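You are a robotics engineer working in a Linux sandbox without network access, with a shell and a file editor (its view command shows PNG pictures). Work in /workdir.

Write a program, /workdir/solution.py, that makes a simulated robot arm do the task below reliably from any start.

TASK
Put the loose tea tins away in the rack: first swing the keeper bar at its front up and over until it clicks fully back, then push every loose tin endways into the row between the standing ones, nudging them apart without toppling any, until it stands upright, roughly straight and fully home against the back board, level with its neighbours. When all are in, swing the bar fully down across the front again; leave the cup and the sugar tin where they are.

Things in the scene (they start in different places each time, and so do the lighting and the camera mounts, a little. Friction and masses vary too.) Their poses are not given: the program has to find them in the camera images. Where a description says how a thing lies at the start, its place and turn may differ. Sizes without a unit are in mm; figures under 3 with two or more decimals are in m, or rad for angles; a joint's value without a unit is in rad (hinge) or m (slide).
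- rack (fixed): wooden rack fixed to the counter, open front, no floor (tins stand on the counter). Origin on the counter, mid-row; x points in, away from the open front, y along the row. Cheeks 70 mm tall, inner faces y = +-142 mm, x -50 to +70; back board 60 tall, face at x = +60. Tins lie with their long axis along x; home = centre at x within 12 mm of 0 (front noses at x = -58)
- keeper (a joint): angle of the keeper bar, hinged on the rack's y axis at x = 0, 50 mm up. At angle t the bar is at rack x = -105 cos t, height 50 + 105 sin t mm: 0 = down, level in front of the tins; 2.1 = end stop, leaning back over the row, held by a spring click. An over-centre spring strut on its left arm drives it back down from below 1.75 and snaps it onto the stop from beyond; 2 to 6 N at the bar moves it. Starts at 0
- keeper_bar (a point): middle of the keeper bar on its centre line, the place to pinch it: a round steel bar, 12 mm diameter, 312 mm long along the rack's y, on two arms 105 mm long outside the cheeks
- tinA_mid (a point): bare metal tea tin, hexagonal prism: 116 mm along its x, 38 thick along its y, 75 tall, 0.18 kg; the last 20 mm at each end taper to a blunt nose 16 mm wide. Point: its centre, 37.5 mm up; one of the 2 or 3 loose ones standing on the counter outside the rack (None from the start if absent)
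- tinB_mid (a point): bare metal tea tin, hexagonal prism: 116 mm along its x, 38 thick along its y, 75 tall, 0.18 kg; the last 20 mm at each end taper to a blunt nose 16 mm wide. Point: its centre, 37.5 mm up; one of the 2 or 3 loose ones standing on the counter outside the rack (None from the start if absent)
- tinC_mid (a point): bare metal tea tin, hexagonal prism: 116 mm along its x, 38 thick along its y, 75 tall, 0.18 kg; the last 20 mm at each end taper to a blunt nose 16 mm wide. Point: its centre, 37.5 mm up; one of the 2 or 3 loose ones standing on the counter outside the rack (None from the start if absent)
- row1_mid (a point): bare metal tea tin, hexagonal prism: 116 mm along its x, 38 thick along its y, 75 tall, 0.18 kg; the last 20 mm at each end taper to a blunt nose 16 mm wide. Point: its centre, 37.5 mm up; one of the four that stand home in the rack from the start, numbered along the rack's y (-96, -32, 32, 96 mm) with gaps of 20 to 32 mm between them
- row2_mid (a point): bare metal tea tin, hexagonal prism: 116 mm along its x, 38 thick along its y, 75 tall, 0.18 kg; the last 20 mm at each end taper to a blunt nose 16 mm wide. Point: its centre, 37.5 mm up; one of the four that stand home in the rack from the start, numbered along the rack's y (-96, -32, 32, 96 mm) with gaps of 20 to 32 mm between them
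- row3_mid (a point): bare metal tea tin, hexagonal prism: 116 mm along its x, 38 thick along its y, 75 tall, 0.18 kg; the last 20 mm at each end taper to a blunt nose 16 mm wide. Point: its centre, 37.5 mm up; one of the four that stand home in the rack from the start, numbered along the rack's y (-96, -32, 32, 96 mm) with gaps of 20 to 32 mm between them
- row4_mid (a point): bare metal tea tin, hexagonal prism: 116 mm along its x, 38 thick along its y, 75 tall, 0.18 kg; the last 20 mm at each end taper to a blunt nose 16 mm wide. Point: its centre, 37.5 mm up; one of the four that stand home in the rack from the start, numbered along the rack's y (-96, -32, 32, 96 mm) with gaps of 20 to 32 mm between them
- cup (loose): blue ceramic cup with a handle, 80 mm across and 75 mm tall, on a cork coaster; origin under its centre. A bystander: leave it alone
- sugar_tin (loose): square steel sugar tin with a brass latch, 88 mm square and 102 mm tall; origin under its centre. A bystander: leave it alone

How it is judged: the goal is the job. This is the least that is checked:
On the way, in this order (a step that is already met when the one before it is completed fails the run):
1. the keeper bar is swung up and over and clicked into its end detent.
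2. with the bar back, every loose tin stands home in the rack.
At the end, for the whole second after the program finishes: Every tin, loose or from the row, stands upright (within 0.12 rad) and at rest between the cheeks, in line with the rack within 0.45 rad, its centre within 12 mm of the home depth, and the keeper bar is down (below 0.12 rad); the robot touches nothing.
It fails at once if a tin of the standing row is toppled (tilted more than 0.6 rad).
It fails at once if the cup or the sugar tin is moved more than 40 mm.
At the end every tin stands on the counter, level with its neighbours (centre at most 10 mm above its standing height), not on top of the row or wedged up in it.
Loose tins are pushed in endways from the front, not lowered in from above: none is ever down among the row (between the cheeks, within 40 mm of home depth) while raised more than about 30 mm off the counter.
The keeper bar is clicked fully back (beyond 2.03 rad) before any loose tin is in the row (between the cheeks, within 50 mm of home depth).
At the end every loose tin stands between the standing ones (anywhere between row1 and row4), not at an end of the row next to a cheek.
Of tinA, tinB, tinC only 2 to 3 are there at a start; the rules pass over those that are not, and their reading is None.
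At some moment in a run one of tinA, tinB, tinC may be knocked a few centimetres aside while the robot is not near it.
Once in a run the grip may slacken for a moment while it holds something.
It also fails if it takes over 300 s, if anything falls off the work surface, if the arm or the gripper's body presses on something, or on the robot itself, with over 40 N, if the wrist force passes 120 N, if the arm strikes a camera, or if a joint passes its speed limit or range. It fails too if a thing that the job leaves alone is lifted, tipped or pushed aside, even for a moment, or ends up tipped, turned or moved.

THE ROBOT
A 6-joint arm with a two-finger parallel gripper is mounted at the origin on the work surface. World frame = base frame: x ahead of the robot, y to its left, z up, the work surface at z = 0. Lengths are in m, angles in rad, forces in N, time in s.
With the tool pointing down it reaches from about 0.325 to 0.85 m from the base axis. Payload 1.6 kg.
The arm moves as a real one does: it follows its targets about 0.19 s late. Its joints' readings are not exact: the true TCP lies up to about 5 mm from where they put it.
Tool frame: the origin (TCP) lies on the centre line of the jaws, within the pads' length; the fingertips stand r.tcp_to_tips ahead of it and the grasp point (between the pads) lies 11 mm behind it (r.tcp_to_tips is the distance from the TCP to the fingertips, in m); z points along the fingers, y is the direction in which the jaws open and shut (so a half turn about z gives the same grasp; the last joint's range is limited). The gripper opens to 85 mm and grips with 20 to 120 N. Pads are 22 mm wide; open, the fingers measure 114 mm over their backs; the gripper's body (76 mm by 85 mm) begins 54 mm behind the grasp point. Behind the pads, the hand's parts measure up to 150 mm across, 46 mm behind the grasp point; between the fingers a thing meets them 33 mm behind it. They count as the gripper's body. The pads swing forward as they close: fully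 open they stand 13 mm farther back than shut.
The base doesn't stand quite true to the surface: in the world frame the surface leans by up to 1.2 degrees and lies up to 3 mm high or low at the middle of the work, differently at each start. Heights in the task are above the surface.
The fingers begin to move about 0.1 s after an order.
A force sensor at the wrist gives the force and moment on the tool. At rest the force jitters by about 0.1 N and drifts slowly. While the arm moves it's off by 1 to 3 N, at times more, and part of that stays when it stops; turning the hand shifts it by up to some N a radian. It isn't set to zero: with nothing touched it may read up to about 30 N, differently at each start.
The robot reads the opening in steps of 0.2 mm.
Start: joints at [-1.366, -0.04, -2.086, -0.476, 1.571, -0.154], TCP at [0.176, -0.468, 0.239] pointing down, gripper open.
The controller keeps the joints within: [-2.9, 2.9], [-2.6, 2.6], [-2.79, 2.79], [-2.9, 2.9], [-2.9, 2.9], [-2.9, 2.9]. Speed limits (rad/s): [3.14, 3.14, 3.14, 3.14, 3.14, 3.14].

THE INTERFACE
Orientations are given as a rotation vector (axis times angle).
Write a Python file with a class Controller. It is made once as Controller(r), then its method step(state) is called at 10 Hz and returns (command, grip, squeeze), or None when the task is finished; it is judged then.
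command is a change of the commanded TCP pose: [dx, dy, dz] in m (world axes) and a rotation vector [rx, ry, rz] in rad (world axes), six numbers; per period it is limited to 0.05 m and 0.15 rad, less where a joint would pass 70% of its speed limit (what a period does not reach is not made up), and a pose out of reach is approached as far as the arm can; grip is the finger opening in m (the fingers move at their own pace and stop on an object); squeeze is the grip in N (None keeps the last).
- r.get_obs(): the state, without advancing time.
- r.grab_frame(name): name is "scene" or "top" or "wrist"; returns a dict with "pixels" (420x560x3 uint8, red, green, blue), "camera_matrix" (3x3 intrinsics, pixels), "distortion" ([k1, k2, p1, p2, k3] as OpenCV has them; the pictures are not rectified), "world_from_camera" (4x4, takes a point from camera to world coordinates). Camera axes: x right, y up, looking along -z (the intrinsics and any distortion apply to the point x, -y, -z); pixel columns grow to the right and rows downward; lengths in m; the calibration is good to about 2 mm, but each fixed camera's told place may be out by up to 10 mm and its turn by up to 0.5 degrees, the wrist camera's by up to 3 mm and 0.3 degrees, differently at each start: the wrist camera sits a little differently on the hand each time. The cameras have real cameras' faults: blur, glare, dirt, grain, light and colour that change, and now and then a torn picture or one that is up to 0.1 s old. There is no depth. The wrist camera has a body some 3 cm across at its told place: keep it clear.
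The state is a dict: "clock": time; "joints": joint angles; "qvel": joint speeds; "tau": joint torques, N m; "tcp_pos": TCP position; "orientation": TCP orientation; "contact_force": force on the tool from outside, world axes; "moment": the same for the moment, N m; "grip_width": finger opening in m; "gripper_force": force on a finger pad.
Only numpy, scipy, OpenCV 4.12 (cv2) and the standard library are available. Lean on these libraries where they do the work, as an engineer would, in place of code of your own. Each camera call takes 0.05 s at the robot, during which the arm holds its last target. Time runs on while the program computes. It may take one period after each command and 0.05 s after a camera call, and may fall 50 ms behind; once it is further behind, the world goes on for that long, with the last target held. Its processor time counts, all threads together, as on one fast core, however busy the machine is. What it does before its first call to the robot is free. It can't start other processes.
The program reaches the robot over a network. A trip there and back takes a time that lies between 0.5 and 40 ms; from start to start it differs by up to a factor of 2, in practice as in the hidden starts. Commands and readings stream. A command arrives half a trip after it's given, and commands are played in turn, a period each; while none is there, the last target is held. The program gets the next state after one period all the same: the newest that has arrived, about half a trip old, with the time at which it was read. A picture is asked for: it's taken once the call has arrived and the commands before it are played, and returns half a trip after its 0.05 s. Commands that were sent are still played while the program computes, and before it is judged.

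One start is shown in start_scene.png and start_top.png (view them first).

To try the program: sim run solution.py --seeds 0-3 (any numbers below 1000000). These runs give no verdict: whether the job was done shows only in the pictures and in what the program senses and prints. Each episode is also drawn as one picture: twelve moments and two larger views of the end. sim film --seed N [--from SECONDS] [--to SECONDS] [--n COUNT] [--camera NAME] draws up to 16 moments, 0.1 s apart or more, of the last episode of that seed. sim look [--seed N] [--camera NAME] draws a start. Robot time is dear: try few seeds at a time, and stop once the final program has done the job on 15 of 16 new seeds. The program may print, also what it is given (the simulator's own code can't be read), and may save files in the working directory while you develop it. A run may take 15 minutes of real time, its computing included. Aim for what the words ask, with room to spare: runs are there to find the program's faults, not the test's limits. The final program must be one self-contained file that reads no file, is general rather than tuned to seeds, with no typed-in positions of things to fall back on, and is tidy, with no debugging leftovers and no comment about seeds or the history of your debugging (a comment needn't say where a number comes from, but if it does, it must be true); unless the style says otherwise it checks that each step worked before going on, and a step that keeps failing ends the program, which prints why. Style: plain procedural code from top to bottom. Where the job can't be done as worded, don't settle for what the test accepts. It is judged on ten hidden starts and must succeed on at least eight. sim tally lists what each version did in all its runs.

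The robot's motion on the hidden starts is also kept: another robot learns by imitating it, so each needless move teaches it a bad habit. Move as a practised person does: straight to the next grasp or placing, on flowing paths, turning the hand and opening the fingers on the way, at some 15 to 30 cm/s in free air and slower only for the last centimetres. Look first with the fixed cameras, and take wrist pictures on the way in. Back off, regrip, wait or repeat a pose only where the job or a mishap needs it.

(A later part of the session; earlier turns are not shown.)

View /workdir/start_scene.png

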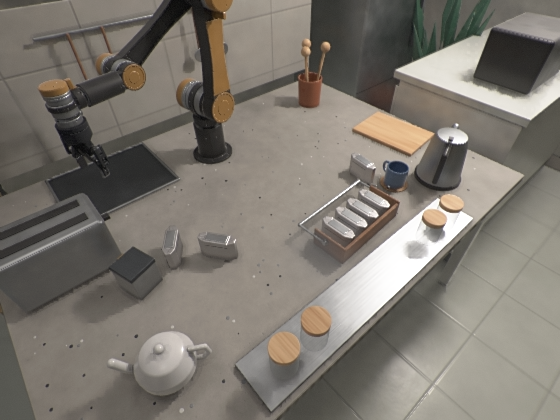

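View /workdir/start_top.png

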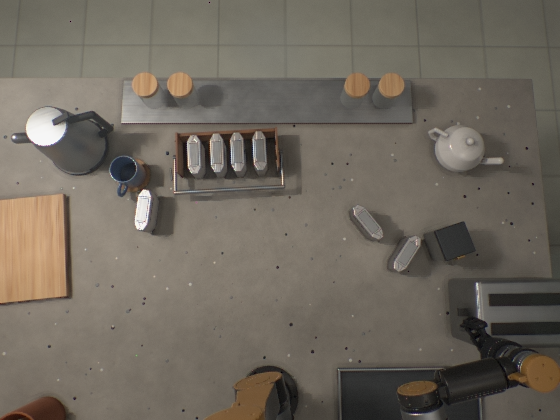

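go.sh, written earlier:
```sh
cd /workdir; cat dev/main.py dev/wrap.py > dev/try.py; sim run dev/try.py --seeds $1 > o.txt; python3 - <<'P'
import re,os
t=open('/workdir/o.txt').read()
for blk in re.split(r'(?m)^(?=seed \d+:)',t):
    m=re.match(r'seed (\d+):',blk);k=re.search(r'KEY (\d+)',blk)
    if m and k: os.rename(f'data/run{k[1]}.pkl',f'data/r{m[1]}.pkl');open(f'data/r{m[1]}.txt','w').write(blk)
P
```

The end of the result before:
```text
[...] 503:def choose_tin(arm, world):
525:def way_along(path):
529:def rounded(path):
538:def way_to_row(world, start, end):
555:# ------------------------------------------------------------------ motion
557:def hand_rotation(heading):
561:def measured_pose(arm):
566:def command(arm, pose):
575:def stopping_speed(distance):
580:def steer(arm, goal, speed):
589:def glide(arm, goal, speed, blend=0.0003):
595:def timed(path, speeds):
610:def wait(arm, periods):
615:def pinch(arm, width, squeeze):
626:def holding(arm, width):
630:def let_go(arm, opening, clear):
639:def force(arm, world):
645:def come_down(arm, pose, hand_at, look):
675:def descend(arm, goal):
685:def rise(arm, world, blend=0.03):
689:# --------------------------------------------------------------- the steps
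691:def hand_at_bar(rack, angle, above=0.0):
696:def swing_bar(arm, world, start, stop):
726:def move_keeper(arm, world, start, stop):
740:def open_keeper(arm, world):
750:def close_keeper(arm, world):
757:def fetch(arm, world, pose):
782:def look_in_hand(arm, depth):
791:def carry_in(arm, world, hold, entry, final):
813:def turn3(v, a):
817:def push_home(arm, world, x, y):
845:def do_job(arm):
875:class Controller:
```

```bash
cd /workdir/dev; cp main.py main_v1.py; python3 - <<'E'
s=open('main.py').read()
def between(a,b,new):
    global s
    i=s.index(a);j=s.index(b,i);s=s[:i]+new+s[j:]
def rep(a,b):
    global s
    assert a in s,a
    s=s.replace(a,b)
between('def change_frame','def in_rack','')
between('def update_row','# ------','''def update_row(arm, world):
    """Measure those tins of the row whose fronts the wrist camera sees; returns their indices."""
    frame = picture(arm, "wrist")
    measured = []
    for i, tin in enumerate(world.row):
        expected = in_rack(world, np.array([tin[0] - 0.008, tin[1], 0, 0]))
        corners = project(frame, to_world(expected, at_height(TIN[2:6], TIN_HEIGHT)))
        if sample(frame["clear"], corners[None]).min() > 0:
            lid = find_lids(frame, expected, (0.020, 0.016), np.arange(-8, 9) * 0.05, 0.002)[0]
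            pose, share = fit_tin(frame, lid, 0, (4, 2, 2))
            print('  row', i, np.round(to_local(world.rack, pose) * 1e3, 1)[:2], round(pose[3] - world.rack[3], 3), round(lid[4], 2), round(share, 2))  #DBG
            if lid[4] > 0.3 and share > 0.45:
                world.row[i] = np.r_[to_local(world.rack, pose)[:2], 0, pose[3] - world.rack[3]]
                measured.append(i)
    return measured


''')
between('def plan_slot','def grasp_room','''def plan_slot(world, tin, to_come):
    """Where a tin goes: (gap number, index in the row, y at which its nose enters, final y).

    When the row is to be full the middle gap is filled first: entered last, it would have to
    shift three slanted tins on either side, which lock against the cheeks.
    """
    full = to_come + 1 == len(world.gaps)
    side = to_local(world.rack, tin)[1]
    gap = min(world.gaps, key=lambda g: ((g == 1) != full, (1 - g) * side))
    index = gap + 1 + sum(g not in world.gaps for g in range(gap))
    left, right = world.row[index - 1], world.row[index]
    final = (left[1] + right[1]) / 2
    if full:
        # Alongside the inner neighbour, so that only the outer one has to give way.
        final = (right[1] - TIN_WIDTH, final, left[1] + TIN_WIDTH)[gap]
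        place = (gap - 1) * 2 * TIN_WIDTH
        final = np.clip(final, place - 0.003, place + 0.003)
    noses = [t[1] - TIN_HALF * np.sin(t[3]) for t in (left, right)]
    play = max((noses[1] - noses[0]) / 2 - NOSE_WIDTH - 0.010, 0)
    return gap, index, np.clip(final, np.mean(noses) - play, np.mean(noses) + play), final


def add_to_row(world, gap, index, y):
    """Note a new tin in the row, and shift its neighbours as it will have shifted them."""
    world.gaps.remove(gap)
    world.row.insert(index, np.array([RELEASE_X, y, 0, 0]))
    for i in range(index + 1, len(world.row)):
        world.row[i][1] = max(world.row[i][1], world.row[i - 1][1] + TIN_WIDTH)
    for i in range(index - 1, -1, -1):
        world.row[i][1] = min(world.row[i][1], world.row[i + 1][1] - TIN_WIDTH)


def hand_for_tin(world, x, y, lift=0.0):
    """The hand pose that puts a held tin's centre at a place in the rack."""
    return in_rack(world, np.array([x - GRIP_BACK, y, GRIP_Z + lift, 0]))


''')
rep("hand_for_tin(world, LINE_UP_X, entry, 0, [GRIP_BACK, 0, -GRIP_Z])","hand_for_tin(world, LINE_UP_X, entry)")
rep("if distance_to(start, end) < 0.06:","if distance_to(start, end) < 0.09:")
rep("BAR_SQUEEZE = 80, 20","BAR_SQUEEZE = 45, 20")
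rep('''def to_local(pose''','''def turn_level(vector, angle):
    """A 3-vector turned about the vertical."""
    return np.r_[turn(vector[:2], angle), vector[2]]


def to_local(pose''')
between('def force(arm','def come_down','''def force(arm, world):
    """The force on the hand along the rack's axes, relative to the last zeroing."""
    return turn_level(arm.state["contact_force"] - arm.force_zero, -world.rack[3])


def recoil(arm, goal):
    """Take the load off at once: one period straight to a nearby pose, then at rest."""
    yield from command(arm, goal)
    arm.velocity = np.zeros(4)


''')
between('def descend','def rise','''def descend(arm, goal):
    """Go down to a grasp; returns False if the fingers land on something."""
    arm.force_zero = arm.state["contact_force"]
    while distance_to(arm.pose, goal) > 0.0003:
        yield from steer(arm, goal, MEDIUM)
        if arm.state["contact_force"][2] - arm.force_zero[2] > 12:
            yield from recoil(arm, measured_pose(arm) + [0, 0, 0.005, 0])
            return False
    return True


''')
between('def hand_at_bar','class Controller','''def hand_at_bar(rack, angle, above=0.0):
    z = HINGE_Z + BAR_ARM * np.sin(angle) - BAR_DEPTH + above
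    return hand_over(rack, -BAR_ARM * np.cos(angle), z, -np.pi / 2)


def bar_angle(arm, rack):
    """The angle of the bar in the fingers. It can slide along the pads, so x tells best once it is up."""
    x, _, z = to_local(rack, arm.state["tcp_pos"])
    return np.arccos(-x / BAR_ARM) if abs(x) < 0.7 * BAR_ARM else np.arctan2(z + BAR_DEPTH - HINGE_Z, -x)


def swing_bar(arm, world, start, stop):
    """From just above, pinch the bar, swing it and let go. Returns the angle to which it was held, or None."""
    reached = None
    if (yield from descend(arm, hand_at_bar(world.rack, start))) and (yield from pinch(arm, BAR_WIDTH, BAR_SQUEEZE)):
        rack = world.rack.copy()
        angle, speed, give = start, 0.0, np.zeros(3)
        for _ in range(100):
            if not holding(arm, BAR_WIDTH):
                break
            reached = bar_angle(arm, world.rack)
            if start == 0 and reached < 0.2 and arm.state["grip_width"] < BAR_WIDTH + 0.001:
                # The bar between the pads tells the rack's depth better than the camera does.
                error = to_local(world.rack, arm.state["tcp_pos"])[0] + BAR_ARM * np.cos(reached)
                world.rack[:3] = to_world(world.rack, [error, 0, 0])
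            # Give way along the bar's arms, and go slower the more they are strained.
            outward = np.array([-np.cos(reached), 0, np.sin(reached)])
            strain = force(arm, world) @ outward - BAR_PRELOAD
            give += GIVE * strain * outward
            if reached > 1.2 and stop > start:
                give[0] += 0.3 * (to_local(rack, world.rack)[0] - give[0])
            left = abs(stop - angle) * BAR_ARM
            limit = np.interp(angle, [0.8, 1.2], [0.08, MEDIUM]) * np.clip(1.5 - abs(strain) / 28, 0, 1)
            speed = min(speed + 0.025, limit, stopping_speed(left))
            angle += np.sign(stop - start) * speed * PERIOD / BAR_ARM
            # While it is lifted the round bar rolls on one pad, towards the fingertips.
            rolled = 0.4 * BAR_WIDTH * np.clip(angle - start, 0, 1.1)
            yield from command(arm, hand_at_bar(np.r_[to_world(rack, give), rack[3]], angle, rolled))
            if left < 1e-4:
                yield from let_go(arm, BAR_OPENING, 0.018)
                print('swing', bar_angle(arm, world.rack), 'give', give, 'touch', to_local(rack, world.rack)[0])  #DBG
                return bar_angle(arm, world.rack)
    yield from let_go(arm, BAR_OPENING, 0.018)
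    return reached


def move_keeper(arm, world, start, stop):
    """Swing the bar from one of its ends to the other, starting from just above it."""
    for _ in range(4):
        reached = yield from swing_bar(arm, world, start, stop)
        if reached is not None and abs(reached - stop) < (0.07 if stop else 0.12):
            return
        print("The keeper bar was missed or slipped; taking it again.")
        # Once free, the bar springs to the end on its side of the dead centre.
        start = BAR_STOP - start if reached is None else BAR_STOP * (reached > BAR_DEAD_CENTRE)
        yield from rise(arm, world, 0.01)
        yield from glide(arm, hand_over(world.rack, -BAR_ARM * np.cos(start), TRAVEL_Z, -np.pi / 2), FAST, 0.008)
    raise Failure("the keeper bar cannot be swung " + ("back" if stop else "down"))


def open_keeper(arm, world):
    arm.grip = BAR_OPENING
    rack = yield from come_down(arm, world.rack, lambda rack, z: hand_over(rack, -BAR_ARM, z, -np.pi / 2),
                                lambda rack, _: look_at_row(arm, world, rack))
    if rack is None:
        raise Failure("the wrist camera does not find the row")
    adopt_rack(world, rack)
    yield from move_keeper(arm, world, 0.0, BAR_STOP)
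    yield from rise(arm, world, 0.015)


def close_keeper(arm, world):
    arm.grip = BAR_OPENING
    yield from glide(arm, hand_at_bar(world.rack, BAR_STOP, 0.045), FAST, 0.008)
    yield from move_keeper(arm, world, BAR_STOP, 0.0)
    yield from glide(arm, hand_at_bar(world.rack, 0.0, 0.07), FAST)


def fetch(arm, world, pose):
    """Grip a loose tin by its rear; returns whether it is held. A tin seen but not gripped is noted as loose again."""
    low_map, high_map, _ = obstacle_maps(world, world.loose)
    room = grasp_room(hand_over(pose, -GRIP_BACK, 0), low_map, high_map)
    arm.grip = TIN_OPENING if room > 0.010 else TIN_OPENING - 0.010
    seen = yield from come_down(arm, pose, lambda tin, z: hand_over(tin, -GRIP_BACK, z),
                                lambda tin, misses: look_at_tin(arm, tin, 0.07 if misses else 0.03))
    if seen is None:
        print("No tin stands where one was expected.")
        return False
    hand = hand_over(seen, -GRIP_BACK, GRIP_Z)
    if distance_to(seen, pose) > 0.02: print('MOVED', seen - pose)  #DBG
    knocked_too_near = distance_to(seen, pose) > 0.02 and grasp_room(hand, low_map, high_map) < min(room, 0.008)
    if not knocked_too_near and (yield from descend(arm, hand)):
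        arm.grip, arm.squeeze = 0.0, TIN_SQUEEZE
        yield from wait(arm, 1)
        update_loose(arm, world, seen)
        if (yield from pinch(arm, TIN_WIDTH, TIN_SQUEEZE)):
            return True
        yield from let_go(arm, TIN_OPENING, 0.045)
    print("The tin could not be gripped.")
    world.loose.append(seen)
    return False


def carry_in(arm, world, entry, final):
    """Carry the held tin to the row, slide it in as far as the fingers can go, and let go; returns whether it got there.

    A tin that is lost or blocked on the way is left on the counter and noted as loose again.
    """
    line_up = hand_for_tin(world, LINE_UP_X, entry, 0.006)
    inward = [hand_for_tin(world, -0.105, entry, 0.005), hand_for_tin(world, -0.070, final, 0.003),
              hand_for_tin(world, RELEASE_X, final, 0.003)]
    path = rounded(np.vstack([way_to_row(world, arm.pose, line_up), inward]))
    speeds = np.interp(way_along(path[::-1])[::-1], [0.07, 0.13], [SLOW, 0.25])
    poses, give = timed(path, speeds), np.zeros(3)
    for step, pose in enumerate(poses):
        yield from command(arm, pose + np.r_[turn_level(give, world.rack[3]), 0])
        felt = force(arm, world)
        if not holding(arm, TIN_WIDTH) or np.linalg.norm(felt[:2]) > 25:
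            print("The tin was blocked." if holding(arm, TIN_WIDTH) else "The tin slipped out of the fingers.")
            yield from put_down(arm, world, poses[max(step - 4, 0)])
            return False
        # Yield sideways and upwards to what is more than a nudge.
        give[1:] += 2 * GIVE * (felt - np.clip(felt, -6, 6))[1:]
    yield from wait(arm, 1)
    arm.grip = TIN_WIDTH + 0.010
    yield from wait(arm, 1)
    update_loose(arm, world, hand_over(arm.pose, GRIP_BACK, 0))
    yield from let_go(arm, arm.grip, TIN_WIDTH + 0.003)
    return True


def put_down(arm, world, earlier):
    """After a mishap: back to an earlier pose and out of the row, down to the counter, and open."""
    yield from recoil(arm, arm.pose + (earlier - arm.pose) * min(1, 0.04 / (distance_to(arm.pose, earlier) + 1e-9)))
    x, y, _ = to_local(world.rack, arm.pose)
    if holding(arm, TIN_WIDTH):
        if abs(y) < CHEEK_Y and x > LINE_UP_X - GRIP_BACK:
            yield from glide(arm, hand_for_tin(world, LINE_UP_X, y, 0.004), SLOW)
        arm.force_zero = arm.state["contact_force"]
        floor = np.r_[arm.pose[:2], world.rack[2] + GRIP_Z - 0.015, arm.pose[3]]
        while arm.pose[2] > floor[2] + 0.001 and force(arm, world)[2] < 5:
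            yield from steer(arm, floor, 0.02 if arm.pose[2] < floor[2] + 0.04 else SLOW)
    yield from let_go(arm, TIN_OPENING, 0.050)
    world.loose.append(np.r_[hand_over(arm.pose, GRIP_BACK, 0)[:2], world.rack[2], arm.pose[3]])


def push_home(arm, world, index):
    """Shut the fingers behind a tin of the row, push it until it meets the back board, and rise."""
    x, y = world.row[index][:2]

    def place(forward, z=PUSH_Z):
        return in_rack(world, np.array([forward - TIN_HALF - PAD_HALF, y, z, 0]))

    def depth(pose):
        return to_local(world.rack, pose)[0] + TIN_HALF + PAD_HALF

    if arm.pose[2] > world.rack[2] + GATE_Z:
        arm.grip = 0.0
        yield from glide(arm, place(x - 0.015, GATE_Z), FAST, 0.008)
    yield from glide(arm, place(x - 0.010), MEDIUM, 0.006)
    arm.grip, arm.squeeze = 0.0, BAR_SQUEEZE
    for _ in range(8):
        yield from steer(arm, place(x - 0.010), MEDIUM)
        if arm.state["grip_width"] < 0.030:
            break
    arm.force_zero = arm.state["contact_force"]
    home = BOARD_X - TIN_HALF
    for _ in range(80):
        ahead = depth(arm.pose)
        # The arm is stiff and late: go gently while the nose wedges a full row, and into the back board.
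        wedging = not world.gaps and x - 0.003 < ahead < -0.025
        if ahead > home - 0.0035:
            yield from steer(arm, place(home + 0.007), 0.012)
        else:
            yield from steer(arm, place(home - 0.003), 0.025 if wedging else SLOW)
        reached = depth(arm.state["tcp_pos"])
        if -force(arm, world)[0] > (7 if reached > home - 0.005 else 22) or reached > home + 0.005:
            break
    print('push', round(reached, 4), force(arm, world))  #DBG
    world.row[index][0] = min(reached, home)
    yield from recoil(arm, place(reached - 0.003))
    yield from glide(arm, place(reached - 0.012, PUSH_Z + 0.004), MEDIUM, 0.005)
    while arm.state["tcp_pos"][2] < world.rack[2] + GATE_Z:
        yield from steer(arm, place(reached - 0.012, TRAVEL_Z), 0.2)


def settle_row(arm, world, index):
    """Push the new tin home, look at the row, and push again any tin that stands out."""
    for _ in range(4):
        yield from push_home(arm, world, index)
        if world.row[index][0] > -0.005:
            measured = update_row(arm, world)
            if not measured:
                return
            index = min(measured, key=lambda i: world.row[i][0])
            if world.row[index][0] > np.median([world.row[i][0] for i in measured]) - 0.007:
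                return
        print("A tin stands out of the row; pushing it again.")
    raise Failure("a tin cannot be pushed home")


def look_again(arm, world):
    """After a mishap: from above the rack's front, see afresh where the tins stand."""
    yield from rise(arm, world, 0.01)
    yield from glide(arm, hand_over(world.rack, -0.080, TRAVEL_Z), FAST)
    yield from wait(arm, 3)
    update_row(arm, world)
    update_loose(arm, world)


def do_job(arm):
    world = survey(arm)
    arm.world = world  #DBG
    yield from open_keeper(arm, world)
    update_loose(arm, world)
    mishaps = 0
    while world.loose:
        index, pose = choose_tin(arm, world)
        del world.loose[index]
        if (yield from fetch(arm, world, pose)):
            gap, index, entry, final = plan_slot(world, pose, len(world.loose))
            print('slot', gap, index, round(entry, 4), round(final, 4))  #DBG
            if (yield from carry_in(arm, world, entry, final)):
                add_to_row(world, gap, index, final)
                yield from settle_row(arm, world, index)
                yield from rise(arm, world, 0.02)
                continue
        mishaps += 1
        if mishaps > 4:
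            raise Failure("a tin cannot be brought to the row")
        yield from look_again(arm, world)
    if len(world.row) < 6:
        raise Failure("fewer than two loose tins were found")
    yield from close_keeper(arm, world)
    print("Done: put away", len(world.row) - 4, "tins.")


''')
rep("PAD_HALF, PAD_CENTRE = 0.011, 0.011     # half a pad's width; grasp point to TCP","PAD_HALF = 0.011\nBAR_DEPTH = 0.015                       # the bar is pinched this far behind the TCP\nBAR_PRELOAD = 4                         # N; keeps the bar against the pad on which it rolls")
open('main.py','w').write(s)
E
bash go.sh 7,12,1,9 ; grep -v 'option\|hidden set() new set' ../o.txt; python3 dips.py 7 12 1 9
```

```text
seed 7: ran (47.86 s, 0.61 s of it while the program computed)
  peaks (forces smoothed over 0.04 s; joint_speed as a share of its limit): {'wrist_N': 25.23, 'joint_speed': 0.4}
  printed:
    KEY 321900
    3.0 row fit [ 0.6471  0.0111 -0.002  -0.0749] 0.8913043478260869
    3.3 row fit [ 0.6462  0.0107  0.     -0.075 ] 0.7677725118483413
    7.4 swing 2.0848675349717345 give [-0.0009  0.     -0.    ] touch -0.001071714386447657
    10.0 tin fit [ 0.5539  0.2425 -0.0011  0.4162] 0.7042655348777771 0.8260869565217391
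    10.3 tin fit [ 0.5541  0.242  -0.0009  0.4133] 0.6794660687446594 0.7934782608695652
    11.5 slot 1 2 -0.0012 -0.0012
    17.2 push 0.0025 [-8.7309  0.6643  4.7152]
    18.0   row 0 [  0.8 -96. ] -0.01 0.61 1.0
    18.0   row 1 [  1.  -44.2] 0.068 0.55 0.93
    18.0   row 2 [ 1.3 -3.5] 0.003 0.42 0.82
    18.0   row 3 [ 1.3 37.1] -0.046 0.54 0.89
    18.0   row 4 [ 0.6 98.1] 0.024 0.6 0.85
    19.8 tin fit [ 0.3687 -0.2139 -0.0106  0.9027] 0.5656091570854187 0.9565217391304348
    20.1 tin fit [ 0.3695 -0.2137 -0.0093  0.9029] 0.819149374961853 0.8913043478260869
    21.4 slot 0 1 -0.0718 -0.079
    27.4 push 0.0031 [-15.5389  -0.3046   8.1578]
    28.2   row 0 [   2.6 -116.9] 0.202 0.61 0.94
    28.2   row 1 [  2.  -73.6] 0.076 0.52 0.88
    28.2   row 2 [  2.1 -32.4] -0.039 0.36 0.81
    28.2   row 3 [ 1.7 10.8] 0.078 0.32 0.54
    28.2   row 4 [ 0.9 46.9] 0.009 0.58 0.88
    30.2 tin fit [ 0.5128 -0.4926 -0.0099 -0.6336] 0.6873725056648254 1.0
    30.5 tin fit [ 0.5129 -0.4923 -0.0104 -0.6237] 0.7976416945457458 1.0
    31.8 slot 2 5 0.0715 0.079
    39.9 push 0.0016 [-9.4175 -1.0037  4.9537]
    40.7   row 2 [  0.5 -45.4] 0.041 0.31 0.91
    40.7   row 3 [ 0.4 -8.5] 0.005 0.25 0.6
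    40.7   row 4 [ 0.3 29.9] -0.001 0.33 0.52
    40.7   row 5 [ 0.  72.6] -0.032 0.52 0.78
    40.7   row 6 [  0.1 115.9] -0.139 0.61 0.81
    45.9 swing 0.003177431495660686 give [0.0007 0.     0.    ] touch 0.0
    46.5 Done: put away 3 tins.
seed 12: ran (48.33 s, 0.62 s of it while the program computed)
  peaks (forces smoothed over 0.04 s; joint_speed as a share of its limit): {'wrist_N': 45.67, 'joint_speed': 0.42}
  printed:
    KEY 341055
    2.7 row fit [ 0.5427 -0.0301 -0.0012 -0.0849] 1.0
    3.0 row fit [ 0.5421 -0.0303  0.0003 -0.0877] 0.990990990990991
    7.9 swing 2.089915859643363 give [-0.0004  0.     -0.0015] touch -0.000667558150315777
    10.1 tin fit [ 0.3224 -0.3119 -0.0023 -1.2887] 0.6056159734725952 0.7391304347826086
    10.4 tin fit [ 0.3226 -0.3108 -0.0033 -1.2828] 0.4730290174484253 0.6847826086956522
    11.6 slot 1 2 -0.0002 -0.0002
    17.9 push 0.0027 [-7.8518 -0.4376  4.368 ]
    18.7   row 0 [  0.7 -98.2] -0.014 0.74 0.93
    18.7   row 1 [  2.5 -47.5] 0.103 0.63 1.0
    18.7   row 2 [ 3.5 -4.3] -0.035 0.4 0.96
    18.7   row 3 [ 3.4 35.6] -0.062 0.62 0.67
    18.7   row 4 [ 3.  98.6] -0.007 0.76 0.82
    20.7 tin fit [ 0.5483  0.4    -0.0037  0.0018] 0.7608646154403687 0.9565217391304348
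    21.0 tin fit [ 0.5471  0.3997 -0.0061 -0.0177] 0.7839916348457336 0.9347826086956522
    21.3 tin fit [ 0.5472  0.3995 -0.007  -0.0159] 0.8142154812812805 0.9239130434782609
    22.4 slot 2 4 0.073 0.0736
    28.7 push 0.0021 [-12.3045  -0.2621   5.95  ]
    29.5   row 1 [  1.8 -48.5] 0.089 0.51 0.96
    29.5   row 2 [ 2.5 -6.7] -0.009 0.42 0.86
    29.5   row 3 [ 2.7 34. ] 0.033 0.4 0.56
    29.5   row 4 [ 3.2 70.4] -0.005 0.56 1.0
    29.5   row 5 [  2.8 112.8] -0.119 0.67 0.73
    31.6 tin fit [ 0.4687 -0.302  -0.0004  1.3794] 0.8068886995315552 0.9021739130434783
    31.9 tin fit [ 0.4689 -0.3016 -0.0003  1.3801] 0.772264838218689 0.7934782608695652
    33.2 slot 0 1 -0.0755 -0.079
    40.3 push 0.0036 [-11.5889  -0.2939   6.3363]
    41.1   row 0 [   2.9 -117. ] 0.148 0.55 0.89
    41.1   row 1 [  4. -75.] 0.065 0.49 0.94
    41.1   row 2 [  4.2 -31.6] 0.03 0.44 0.51
    41.1   row 3 [4.3 6.8] 0.033 0.44 0.54
    41.1   row 4 [ 4.6 44.8] 0.037 0.51 0.53
    46.4 swing 0.026878819173749142 give [ 0.0006  0.     -0.0002] touch 0.0
    47.0 Done: put away 3 tins.
seed 1: ran (36.0 s, 0.43 s of it while the program computed)
  peaks (forces smoothed over 0.04 s; joint_speed as a share of its limit): {'wrist_N': 53.58, 'joint_speed': 0.41}
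  printed:
    KEY 357342
    3.1 row fit [ 0.5671  0.1114 -0.0082  0.0981] 0.6561085972850679
    3.4 row fit [ 0.5667  0.1111 -0.0075  0.0967] 0.6460176991150443
    7.8 swing 2.10724903056599 give [-0.0031  0.      0.001 ] touch -0.003129476167137291
    9.9 tin fit [ 0.3921  0.3559 -0.0065 -0.9139] 0.8007156252861023 0.8260869565217391
    10.2 tin fit [ 0.3902  0.357  -0.0099 -0.922 ] 0.7764312028884888 0.7717391304347826
    11.4 slot 2 3 0.065 0.065
    17.2 push 0.0012 [-10.8612   0.2981   4.677 ]
    18.0   row 1 [ -2.  -40.1] -0.048 0.48 0.53
    18.0   row 2 [-1.3 24.4] 0.06 0.48 0.6
    18.0   row 3 [-0.6 67.4] 0.043 0.56 0.75
    18.0   row 4 [ -1.4 109.3] -0.055 0.67 0.79
    20.3 tin fit [ 0.494  -0.3321 -0.0022 -0.7743] 0.8478822708129883 0.5543478260869565
    20.6 tin fit [ 0.4944 -0.332  -0.0037 -0.7657] 0.7092916369438171 0.5978260869565217
    21.8 slot 0 1 -0.0678 -0.0678
    28.0 push 0.0026 [-9.5506  0.4209  3.8518]
    28.8   row 0 [   0.6 -104.4] 0.075 0.59 0.62
    28.8   row 1 [  0.2 -61.8] 0.054 0.59 0.69
    28.8   row 2 [  0.1 -19.7] -0.049 0.62 0.76
    28.8   row 3 [-0.3 28.7] 0.05 0.57 0.71
    28.8   row 4 [ 0.1 70.9] 0.036 0.49 0.86
    34.1 swing 0.021511430721580842 give [0.0001 0.     0.0006] touch 0.0
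    34.7 Done: put away 2 tins.
seed 9: ran (48.22 s, 0.62 s of it while the program computed)
  peaks (forces smoothed over 0.04 s; joint_speed as a share of its limit): {'wrist_N': 41.27, 'joint_speed': 0.42}
  printed:
    KEY 368622
    3.0 row fit [ 0.551   0.036  -0.005   0.0542] 0.958139534883721
    3.3 row fit [ 0.5502  0.0355 -0.0034  0.0539] 0.9452054794520548
    8.4 swing 2.1048293305040398 give [ 0.0017  0.     -0.002 ] touch 0.0014593236436477944
    10.7 tin fit [ 0.3974 -0.3562 -0.0008 -1.5785] 0.7915982007980347 0.7282608695652174
    11.0 tin fit [ 0.3976 -0.3557 -0.0017 -1.5751] 0.7199492454528809 0.7282608695652174
    12.3 slot 1 2 -0.0006 -0.0006
    19.0 push 0.0021 [-13.7088  -0.5011   7.7891]
    19.8   row 0 [  1.8 -97.2] -0.001 0.68 0.96
    19.8   row 1 [  2.9 -45.5] 0.046 0.66 0.97
    19.8   row 2 [ 2.8 -4.7] -0.034 0.42 0.85
    19.8   row 3 [ 2.5 34.3] -0.029 0.47 1.0
    19.8   row 4 [ 0.7 94.6] -0.003 0.69 1.0
    21.6 tin fit [ 0.3827  0.3789 -0.009   0.5616] 0.7873073816299438 1.0
    21.9 tin fit [ 0.3828  0.3784 -0.0087  0.555 ] 0.7737117409706116 0.9782608695652174
    23.1 slot 2 4 0.0687 0.073
    28.9 push 0.0012 [-10.7489  -0.4081   5.9568]
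    29.7   row 1 [  2.1 -46.8] 0.048 0.47 0.96
    29.7   row 2 [ 1.7 -6.2] 0.008 0.43 0.88
    29.7   row 3 [ 2.3 31.6] -0.013 0.29 0.64
    29.7   row 4 [ 2.4 67.3] 0.005 0.36 0.48
    29.7   row 5 [  1.4 113.9] -0.159 0.66 0.97
    31.9 tin fit [ 0.5643 -0.359  -0.0053  0.4067] 0.8618549108505249 1.0
    32.2 tin fit [ 0.5644 -0.3589 -0.0053  0.4139] 0.8808536529541016 0.9891304347826086
    33.4 slot 0 1 -0.0734 -0.079
    40.2 push 0.003 [-7.2677 -0.3641  4.2914]
    41.0   row 0 [   3.6 -118.3] 0.21 0.66 0.99
    41.0   row 1 [  3.7 -75.3] 0.084 0.58 0.96
    41.0   row 2 [  3.5 -34.1] -0.025 0.45 0.89
    41.0   row 3 [3.2 5.2] -0.008 0.33 0.66
    41.0   row 4 [ 3.1 44.7] 0.023 0.38 0.62
    46.3 swing 0.023669436898484008 give [0.     0.     0.0006] touch 0.0
    46.9 Done: put away 3 tins.
seed 1 drawn, picture: /workdir/pics/film_33_1.png
seed 7 drawn, picture: /workdir/pics/film_33_7.png
seed 9 drawn, picture: /workdir/pics/film_33_9.png
seed 12 drawn, picture: /workdir/pics/film_33_12.png
4 run
7 {'open_keeper': 21, 'fetch': 2, 'carry': 15, 'push_home': 27, 'close_keeper': 18, 'other': 0} []
12 {'open_keeper': 45, 'fetch': 2, 'carry': 12, 'push_home': 20, 'close_keeper': 14, 'other': 1} [(12.8, 'carry_in', [(45, 37.4), (30, 37.6), (30, 37.6), (52, 37.2), (52, 37.2), (52, 37.2), (52, 37.2), (52, 37.2)])]
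1 {'open_keeper': 54, 'fetch': 2, 'carry': 15, 'push_home': 20, 'close_keeper': 17, 'other': 1} [(7.5, 'ove_keeper/swing_bar', [(20, 11.3), (12, 11.5), (12, 11.5), (25, 11.2), (0, 20.8), (0, 35.7), (0, 40.1), (0, 40.1)])]
9 {'open_keeper': 43, 'fetch': 3, 'carry': 10, 'push_home': 23, 'close_keeper': 18, 'other': 1} []
```

View /workdir/pics/film_33_7.png

```bash
cd /workdir/dev; python3 lg.py 9 4.2 8.6 | cut -c1-95; echo; python3 lg.py 12 4.3 6.8| cut -c1-95; echo; python3 lg.py 9 36.3 40.5 | cut -c1-120
cat > sp.py <<'E'
import sys
from c import *
rows=[]
for s in sys.argv[1:]:
    log,fr,w=run(s);T=np.array([l[0]['clock'] for l in log]);P=np.array([l[0]['tcp_pos'] for l in log])
    v=np.linalg.norm(np.diff(P,axis=0),axis=1)/np.diff(T);im=np.full((220,1700,3),255,'u1')
    for k in (0,.1,.2,.3): cv2.line(im,(0,int(210-k*600)),(1700,int(210-k*600)),(220,220,220))
    for y,c in ((v,(0,0,0)),(P[1:,2],(255,120,0)),(np.array([l[0]['grip_width'] for l in log[1:]]),(0,0,255))):
        cv2.polylines(im,[np.int32(np.c_[T[1:]*33,210-y*600])],False,c)
    rows.append(im)
cv2.imwrite('../m.png',np.vstack(rows))
E
python3 sp.py 7 1 9
```

View /workdir/m.png

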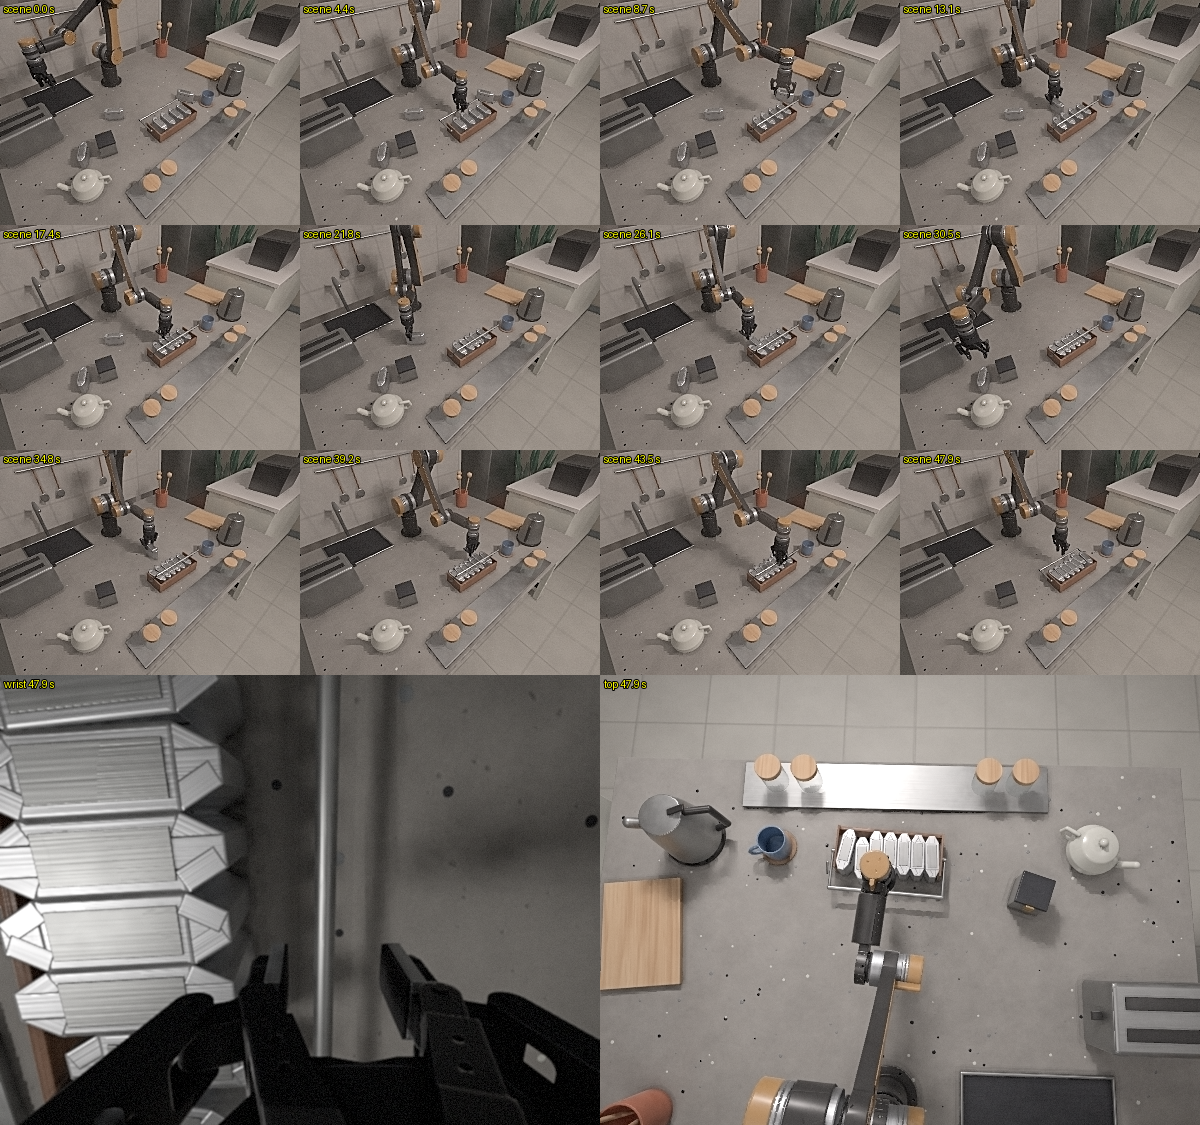

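```text
4.26 c -106.5    0.0   35.0 h-1.57 m -103.3   -1.8   60.4 F   0.1  -0.1  -0.2 w 40.1 g 0 eper/s
4.36 c -106.5    0.0   35.0 h-1.57 m -104.3   -2.6   48.7 F   0.0  -0.3  -0.7 w 40.1 g 0 _keepe
4.46 c -106.5    0.0   35.0 h-1.57 m -105.0   -2.8   41.4 F   0.1   0.2  -0.4 w 40.1 g 0 _keepe
4.56 c -106.5    0.0   35.0 h-1.57 m -105.2   -2.5   38.5 F  -0.0  -0.1  -0.1 w 32.9 g 0 _keepe
4.66 c -106.5    0.0   35.0 h-1.57 m -105.2   -2.1   37.5 F  -0.1  -0.2   0.0 w 18.0 g 0 _keepe
4.76 c -106.4    0.0   37.6 h-1.57 m -104.8   -1.9   37.4 F   3.4  -1.1  -0.5 w 11.2 g 28 keepe
4.86 c -106.1    0.0   42.8 h-1.57 m -104.8   -1.9   37.4 F   1.5  -1.9   2.8 w 11.2 g 28 keepe
4.96 c -105.2    0.0   50.6 h-1.57 m -104.8   -1.8   37.4 F   7.6  -3.8  -3.2 w 11.2 g 28 keepe
5.06 c -103.8    0.0   57.9 h-1.57 m -104.9   -1.8   39.5 F  12.5  -4.3  -5.3 w 11.2 g 28 keepe
5.16 c -102.0    0.0   64.8 h-1.57 m -104.7   -1.8   43.9 F  13.2  -4.2  -7.4 w 11.2 g 28 keepe
5.26 c  -99.9    0.0   71.1 h-1.57 m -103.9   -1.8   50.2 F  14.6  -3.9  -8.6 w 11.2 g 28 keepe
5.36 c  -97.9    0.0   75.9 h-1.57 m -102.6   -1.7   57.0 F  18.1  -3.6 -11.5 w 11.2 g 28 keepe
5.46 c  -96.0    0.0   80.1 h-1.57 m -100.8   -1.6   63.7 F  19.5  -3.8 -13.3 w 11.2 g 28 keepe
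5.56 c  -94.4    0.0   82.9 h-1.57 m  -98.6   -1.6   69.9 F  23.1  -3.8 -16.3 w 11.2 g 28 keepe
5.66 c  -93.5    0.0   84.0 h-1.57 m  -96.4   -1.5   75.2 F  27.5  -4.7 -20.0 w 11.2 g 28 keepe
5.76 c  -93.1    0.0   83.9 h-1.57 m  -94.4   -1.4   79.4 F  30.8  -4.9 -22.6 w 11.2 g 28 keepe
5.86 c  -92.8    0.0   83.7 h-1.57 m  -92.9   -1.3   82.1 F  33.9  -5.2 -26.0 w 11.2 g 28 keepe
5.96 c  -92.4    0.0   83.5 h-1.57 m  -92.2   -1.3   83.4 F  31.6  -5.1 -25.3 w 11.2 g 28 keepe
6.06 c  -91.8    0.0   84.1 h-1.57 m  -92.0   -1.3   83.6 F  27.8  -4.3 -22.6 w 11.2 g 28 keepe
6.16 c  -90.5    0.0   86.0 h-1.57 m  -92.0   -1.4   83.5 F  23.7  -3.6 -20.0 w 11.2 g 28 keepe
6.26 c  -88.5    0.0   89.2 h-1.57 m  -92.0   -1.4   83.5 F  19.4  -2.9 -16.9 w 11.2 g 28 keepe
6.36 c  -86.0    0.0   92.9 h-1.57 m  -92.0   -1.4   83.6 F  16.7  -3.6 -17.1 w 11.2 g 28 keepe
6.46 c  -83.1    0.0   97.1 h-1.57 m  -91.4   -1.4   84.7 F  14.5  -4.1 -16.7 w 11.2 g 28 keepe
6.56 c  -79.1    0.0  102.4 h-1.57 m  -90.1   -1.3   86.9 F   9.7  -3.3 -14.6 w 11.2 g 28 keepe
6.66 c  -74.4    0.0  108.0 h-1.57 m  -88.2   -1.2   90.0 F   7.1  -3.6 -13.5 w 11.2 g 28 keepe
6.76 c  -68.6    0.0  114.0 h-1.57 m  -85.9   -1.2   93.7 F   2.3  -4.1 -10.6 w 11.2 g 28 keepe
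6.86 c  -62.3    0.0  119.7 h-1.57 m  -82.0   -1.1   99.0 F  -7.8  -3.1  -3.7 w 11.2 g 29 keepe
6.96 c  -54.7    0.0  125.8 h-1.57 m  -76.9   -1.0  105.2 F -11.4  -3.1   0.7 w 11.2 g 29 keepe
7.06 c  -45.3    0.0  131.8 h-1.57 m  -71.3   -0.9  111.2 F -12.7  -2.1   3.0 w 11.2 g 29 keepe
7.16 c  -34.0    0.0  136.9 h-1.57 m  -64.7   -0.8  117.3 F -11.3  -1.6   2.6 w 11.2 g 29 keepe
7.26 c  -20.6    0.0  140.9 h-1.57 m  -56.9   -0.7  123.5 F  -5.0  -0.8  -5.7 w 11.2 g 27 keepe
7.36 c   -6.8   -0.0  143.0 h-1.57 m  -48.1   -0.5  129.2 F  -3.8  -0.6  -8.2 w 11.2 g 27 keepe
7.46 c    6.4   -0.0  143.3 h-1.57 m  -36.8   -0.4  134.8 F  -6.0   0.1  -3.6 w 11.2 g 27 keepe
7.56 c   19.6    0.0  141.8 h-1.57 m  -23.7   -0.2  139.6 F  -7.0  -0.1  -1.2 w 11.2 g 26 keepe
7.66 c   32.8    0.0  138.4 h-1.57 m  -10.1    0.0  142.6 F  -6.4  -0.4   0.5 w 11.2 g 26 keepe
7.76 c   45.5    0.0  133.3 h-1.57 m    3.5    0.3  143.9 F  -5.2   0.3   1.1 w 11.2 g 26 keepe
7.86 c   52.4    0.0  129.6 h-1.57 m   17.2    0.4  143.3 F  -3.6   0.1   1.0 w 11.2 g 25 keepe
7.96 c   53.4   -0.0  129.0 h-1.57 m   30.7    0.6  141.0 F  -2.1   0.4   3.1 w 11.2 g 25 keepe
8.06 c   53.2    0.0  128.9 h-1.57 m   42.2    0.8  137.5 F  -0.3   0.5   3.1 w 11.2 g 25 keepe
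8.16 c   53.2    0.0  128.9 h-1.57 m   49.7    0.9  134.4 F   0.6   0.1   3.5 w 11.2 g 24 keepe
8.26 c   53.2    0.0  128.9 h-1.57 m   52.9    0.8  132.4 F   1.1   2.5   3.4 w 11.2 g 24 keepe
8.36 c   53.2    0.0  137.3 h-1.57 m   53.4    0.1  130.9 F  -0.4  -0.2  -0.5 w 18.3 g 0 open_k
8.46 c   53.2    0.0  154.1 h-1.57 m   53.7   -1.5  130.4 F   0.1  -0.4  -0.5 w 33.3 g 0 open_k
8.56 c   53.2    0.0  167.2 h-1.57 m   53.5   -1.9  131.0 F  -0.2  -0.3  -1.0 w 40.1 g 0 open_k

4.30 c -104.3   -0.0   35.0 h-1.57 m -104.6   -2.8   38.9 F  -0.0   0.4  -0.0 w 16.6 g 0 _keepe
4.40 c -104.3   -0.0   37.6 h-1.57 m -104.1   -2.6   38.7 F  -3.3  -0.6   7.9 w 11.2 g 28 keepe
4.50 c -104.1    0.0   42.8 h-1.57 m -104.1   -2.6   38.6 F  -6.4  -1.3  10.8 w 11.2 g 29 keepe
4.60 c -103.2   -0.0   50.6 h-1.57 m -104.2   -2.6   38.7 F   1.9  -2.2   0.8 w 11.2 g 28 keepe
4.70 c -101.7   -0.0   58.7 h-1.57 m -104.3   -2.6   40.8 F  10.3  -2.7  -4.5 w 11.2 g 27 keepe
4.80 c  -99.6   -0.0   66.6 h-1.57 m -104.2   -2.5   45.4 F  10.1  -2.1  -6.7 w 11.2 g 27 keepe
4.90 c  -97.1   -0.0   73.9 h-1.57 m -103.7   -2.5   51.7 F  11.3  -1.6  -7.7 w 11.2 g 27 keepe
5.00 c  -94.1   -0.0   80.9 h-1.57 m -102.4   -2.4   59.0 F  10.4  -2.0  -9.6 w 11.2 g 27 keepe
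5.10 c  -90.7   -0.0   87.7 h-1.57 m -100.6   -2.3   66.4 F  10.0  -1.8  -9.5 w 11.2 g 27 keepe
5.20 c  -87.3   -0.0   93.5 h-1.57 m  -98.2   -2.3   73.6 F  12.2  -1.3 -11.5 w 11.2 g 28 keepe
5.30 c  -84.7   -0.0   97.2 h-1.57 m  -95.1   -2.1   80.6 F  17.7  -2.0 -15.6 w 11.2 g 28 keepe
5.40 c  -82.9   -0.0   99.3 h-1.57 m  -91.7   -2.0   87.1 F  22.0  -2.3 -19.6 w 11.2 g 28 keepe
5.50 c  -82.5    0.0   99.3 h-1.57 m  -88.4   -1.9   92.5 F  27.7  -3.4 -25.4 w 11.2 g 27 keepe
5.60 c  -82.1   -0.0   99.0 h-1.57 m  -86.0   -1.9   96.1 F  32.7  -3.5 -31.0 w 11.2 g 27 keepe
5.70 c  -81.8    0.0   98.8 h-1.57 m  -84.7   -1.8   97.8 F  31.7  -3.3 -31.6 w 11.2 g 27 keepe
5.80 c  -81.4    0.0   98.6 h-1.57 m  -84.4   -1.8   98.1 F  26.3  -3.2 -27.7 w 11.2 g 27 keepe
5.90 c  -80.3    0.0   99.7 h-1.57 m  -84.3   -1.8   98.2 F  21.7  -2.7 -25.2 w 11.2 g 28 keepe
6.00 c  -78.3   -0.0  101.8 h-1.57 m  -84.1   -1.8   98.3 F  18.1  -2.3 -22.4 w 11.2 g 28 keepe
6.10 c  -74.8    0.0  106.0 h-1.57 m  -83.9   -1.9   98.4 F  10.7  -0.9 -16.3 w 11.2 g 28 keepe
6.20 c  -69.3   -0.0  112.0 h-1.57 m  -83.8   -1.9   98.5 F   0.6  -1.9  -9.6 w 11.2 g 29 keepe
6.30 c  -63.4   -0.0  117.7 h-1.57 m  -81.6   -1.8  101.3 F -11.2  -1.6  -0.9 w 11.2 g 30 keepe
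6.40 c  -56.3   -0.0  123.8 h-1.57 m  -78.0   -1.7  105.7 F -18.6  -1.5   6.4 w 11.2 g 30 keepe
6.50 c  -50.4   -0.0  128.2 h-1.57 m  -72.9   -1.6  111.3 F -24.6  -0.8  13.7 w 11.2 g 31 keepe
6.60 c  -43.1    0.0  132.8 h-1.57 m  -66.3   -1.5  117.8 F -22.3   0.2  14.7 w 11.2 g 31 keepe
6.70 c  -33.0   -0.0  137.2 h-1.57 m  -59.5   -1.4  123.6 F -15.2   0.2   8.9 w 11.2 g 29 keepe
6.80 c  -20.1   -0.0  141.1 h-1.57 m  -53.4   -1.3  128.2 F  -4.3   0.9  -6.1 w 11.2 g 27 keepe

36.33 c  -96.9  -78.3   53.3 h0.00 m -114.8  -77.2   55.8 F  -0.5   0.9  -2.0 w 37.6 g 45 carry_in
36.42 c  -90.9  -78.7   53.1 h0.00 m -108.9  -78.0   55.5 F  -0.7  -0.0  -1.5 w 37.6 g 45 carry_in
36.52 c  -84.9  -78.9   53.0 h0.00 m -103.0  -78.7   55.2 F  -1.1   0.3  -1.6 w 37.6 g 45 carry_in
36.62 c  -79.0  -79.0   53.0 h0.00 m  -97.5  -80.0   54.8 F  -4.0  -3.6  -1.9 w 37.6 g 45 carry_in
36.73 c  -76.0  -79.0   53.0 h0.00 m  -91.0  -80.2   55.0 F  -0.9  -0.6  -1.5 w 37.6 g 45 carry_in
36.83 c  -76.0  -79.0   53.0 h0.00 m  -85.0  -80.3   54.9 F  -0.9  -1.0  -1.5 w 37.6 g 45 carry_in/wait
36.92 c  -76.0  -79.0   53.0 h0.00 m  -79.8  -80.3   54.8 F  -0.5  -1.1  -1.6 w 37.6 g 45 carry_in/wait
37.02 c  -76.0  -79.0   53.0 h0.00 m  -76.8  -80.3   54.8 F  -0.6  -1.0  -1.4 w 37.6 g 45 carry_in/let_go/wait
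37.27 c  -84.3  -79.0   51.9 h0.00 m  -74.7  -79.8   55.0 F  -0.2   0.5  -0.1 w 48.0 g 0 le_row/push_home/glide/steer
37.38 c  -98.2  -79.0   50.1 h0.00 m  -74.7  -79.8   54.8 F  -0.2   0.5  -0.1 w 48.0 g 0 le_row/push_home/glide/steer
37.48 c -112.1  -79.0   48.3 h0.00 m  -76.4  -79.5   54.1 F   0.6   0.3  -0.3 w 48.0 g 0 le_row/push_home/glide/steer
37.58 c -124.0  -79.0   46.8 h0.00 m  -84.0  -79.4   52.7 F   0.1   0.5  -0.6 w 48.0 g 0 le_row/push_home/glide/steer
37.67 c -130.0  -79.0   46.0 h0.00 m  -95.4  -79.5   51.2 F  -0.0   0.6   0.3 w 48.0 g 0 le_row/push_home/glide/steer
37.77 c -130.0  -79.0   46.0 h0.00 m -107.8  -79.5   49.5 F  -0.7   0.6  -0.3 w 48.0 g 0 settle_row/push_home/steer
37.88 c -130.0  -79.0   46.0 h0.00 m -118.5  -79.5   48.2 F  -0.8   0.5  -0.1 w 48.0 g 0 settle_row/push_home/steer
37.98 c -130.0  -79.0   46.0 h0.00 m -124.8  -79.7   47.6 F  -0.2   0.2   0.0 w 40.8 g 0 settle_row/push_home/steer
38.08 c -124.0  -79.0   46.0 h0.00 m -127.3  -79.8   47.6 F  -0.6   0.4   0.0 w 26.1 g 0 settle_row/push_home/steer
38.17 c -118.0  -79.0   46.0 h0.00 m -128.2  -80.0   47.6 F  -0.5   0.6  -0.2 w 11.0 g 0 settle_row/push_home/steer
38.27 c -115.5  -79.0   46.0 h0.00 m -127.5  -80.2   48.0 F  -1.0   0.6   0.2 w 0.2 g 0 settle_row/push_home/steer
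38.38 c -113.0  -79.0   46.0 h0.00 m -123.2  -80.7   48.4 F  -0.1   0.6   0.3 w 0.0 g 0 settle_row/push_home/steer
38.48 c -110.5  -79.0   46.0 h0.00 m -119.0  -80.8   48.2 F  -6.4   0.6   4.1 w 0.0 g 3 settle_row/push_home/steer
38.58 c -108.0  -79.0   46.0 h0.00 m -116.2  -80.6   47.6 F  -6.0   0.5   3.1 w 0.0 g 3 settle_row/push_home/steer
38.67 c -105.5  -79.0   46.0 h0.00 m -113.4  -80.5   47.6 F  -5.8   1.0   3.2 w 0.0 g 3 settle_row/push_home/steer
38.77 c -103.0  -79.0   46.0 h0.00 m -110.8  -80.5   47.5 F  -5.8   0.4   2.8 w 0.0 g 3 settle_row/push_home/steer
38.88 c -100.5  -79.0   46.0 h0.00 m -108.3  -80.5   47.5 F  -5.9   0.7   2.1 w 0.0 g 3 settle_row/push_home/steer
38.98 c  -98.0  -79.0   46.0 h0.00 m -105.8  -80.5   47.5 F  -5.9   0.5   2.0 w 0.0 g 3 settle_row/push_home/steer
39.08 c  -95.5  -79.0   46.0 h0.00 m -103.3  -80.5   47.4 F  -5.8   0.5   1.9 w 0.0 g 3 settle_row/push_home/steer
39.17 c  -93.0  -79.0   46.0 h0.00 m -100.9  -80.4   47.4 F  -5.4   0.2   1.2 w 0.0 g 2 settle_row/push_home/steer
39.27 c  -87.0  -79.0   46.0 h0.00 m  -98.2  -80.4   47.4 F  -4.8   0.4  -0.0 w 0.0 g 2 settle_row/push_home/steer
39.38 c  -81.0  -79.0   46.0 h0.00 m  -95.3  -80.4   47.6 F  -2.6   0.5  -0.5 w 0.0 g 1 settle_row/push_home/steer
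39.48 c  -75.0  -79.0   46.0 h0.00 m  -91.4  -80.5   47.8 F  -2.1   0.3  -0.5 w 0.0 g 1 settle_row/push_home/steer
39.58 c  -70.0  -79.0   46.0 h0.00 m  -86.3  -80.4   47.9 F  -1.4   0.6  -0.7 w 0.0 g 1 settle_row/push_home/steer
39.67 c  -68.8  -79.0   46.0 h0.00 m  -80.6  -80.3   47.9 F  -1.3   0.0  -0.8 w 0.0 g 0 settle_row/push_home/steer
39.77 c  -67.6  -79.0   46.0 h0.00 m  -75.0  -80.2   47.9 F  -1.1   0.3  -0.8 w 0.0 g 0 settle_row/push_home/steer
39.88 c  -66.4  -79.0   46.0 h0.00 m  -70.8  -80.2   47.9 F  -1.2   0.5  -0.5 w 0.0 g 0 settle_row/push_home/steer
39.98 c  -65.2  -79.0   46.0 h0.00 m  -68.5  -80.2   47.8 F  -1.0   0.5  -0.2 w 0.0 g 0 settle_row/push_home/steer
40.08 c  -64.0  -79.0   46.0 h0.00 m  -66.9  -80.2   47.7 F  -0.9   0.6  -0.3 w 0.0 g 0 settle_row/push_home/steer
40.17 c  -69.0  -79.0   46.0 h0.00 m  -66.0  -80.1   47.5 F  -7.8   0.0   4.3 w -0.0 g 4 settle_row/push_home/recoil
40.27 c  -76.5  -79.0   49.4 h0.00 m  -65.8  -80.1   46.8 F -15.5   0.3   8.2 w -0.0 g 7 le_row/push_home/glide/steer
40.38 c  -80.7  -79.0   60.4 h0.00 m  -65.9  -80.0   46.7 F -12.7  -0.6   6.9 w -0.0 g 6 settle_row/push_home/steer
40.48 c  -81.0  -79.0   78.9 h0.00 m  -68.0  -79.6   47.8 F  -0.0   0.2  -0.2 w 0.0 g 0 settle_row/push_home/steer
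```

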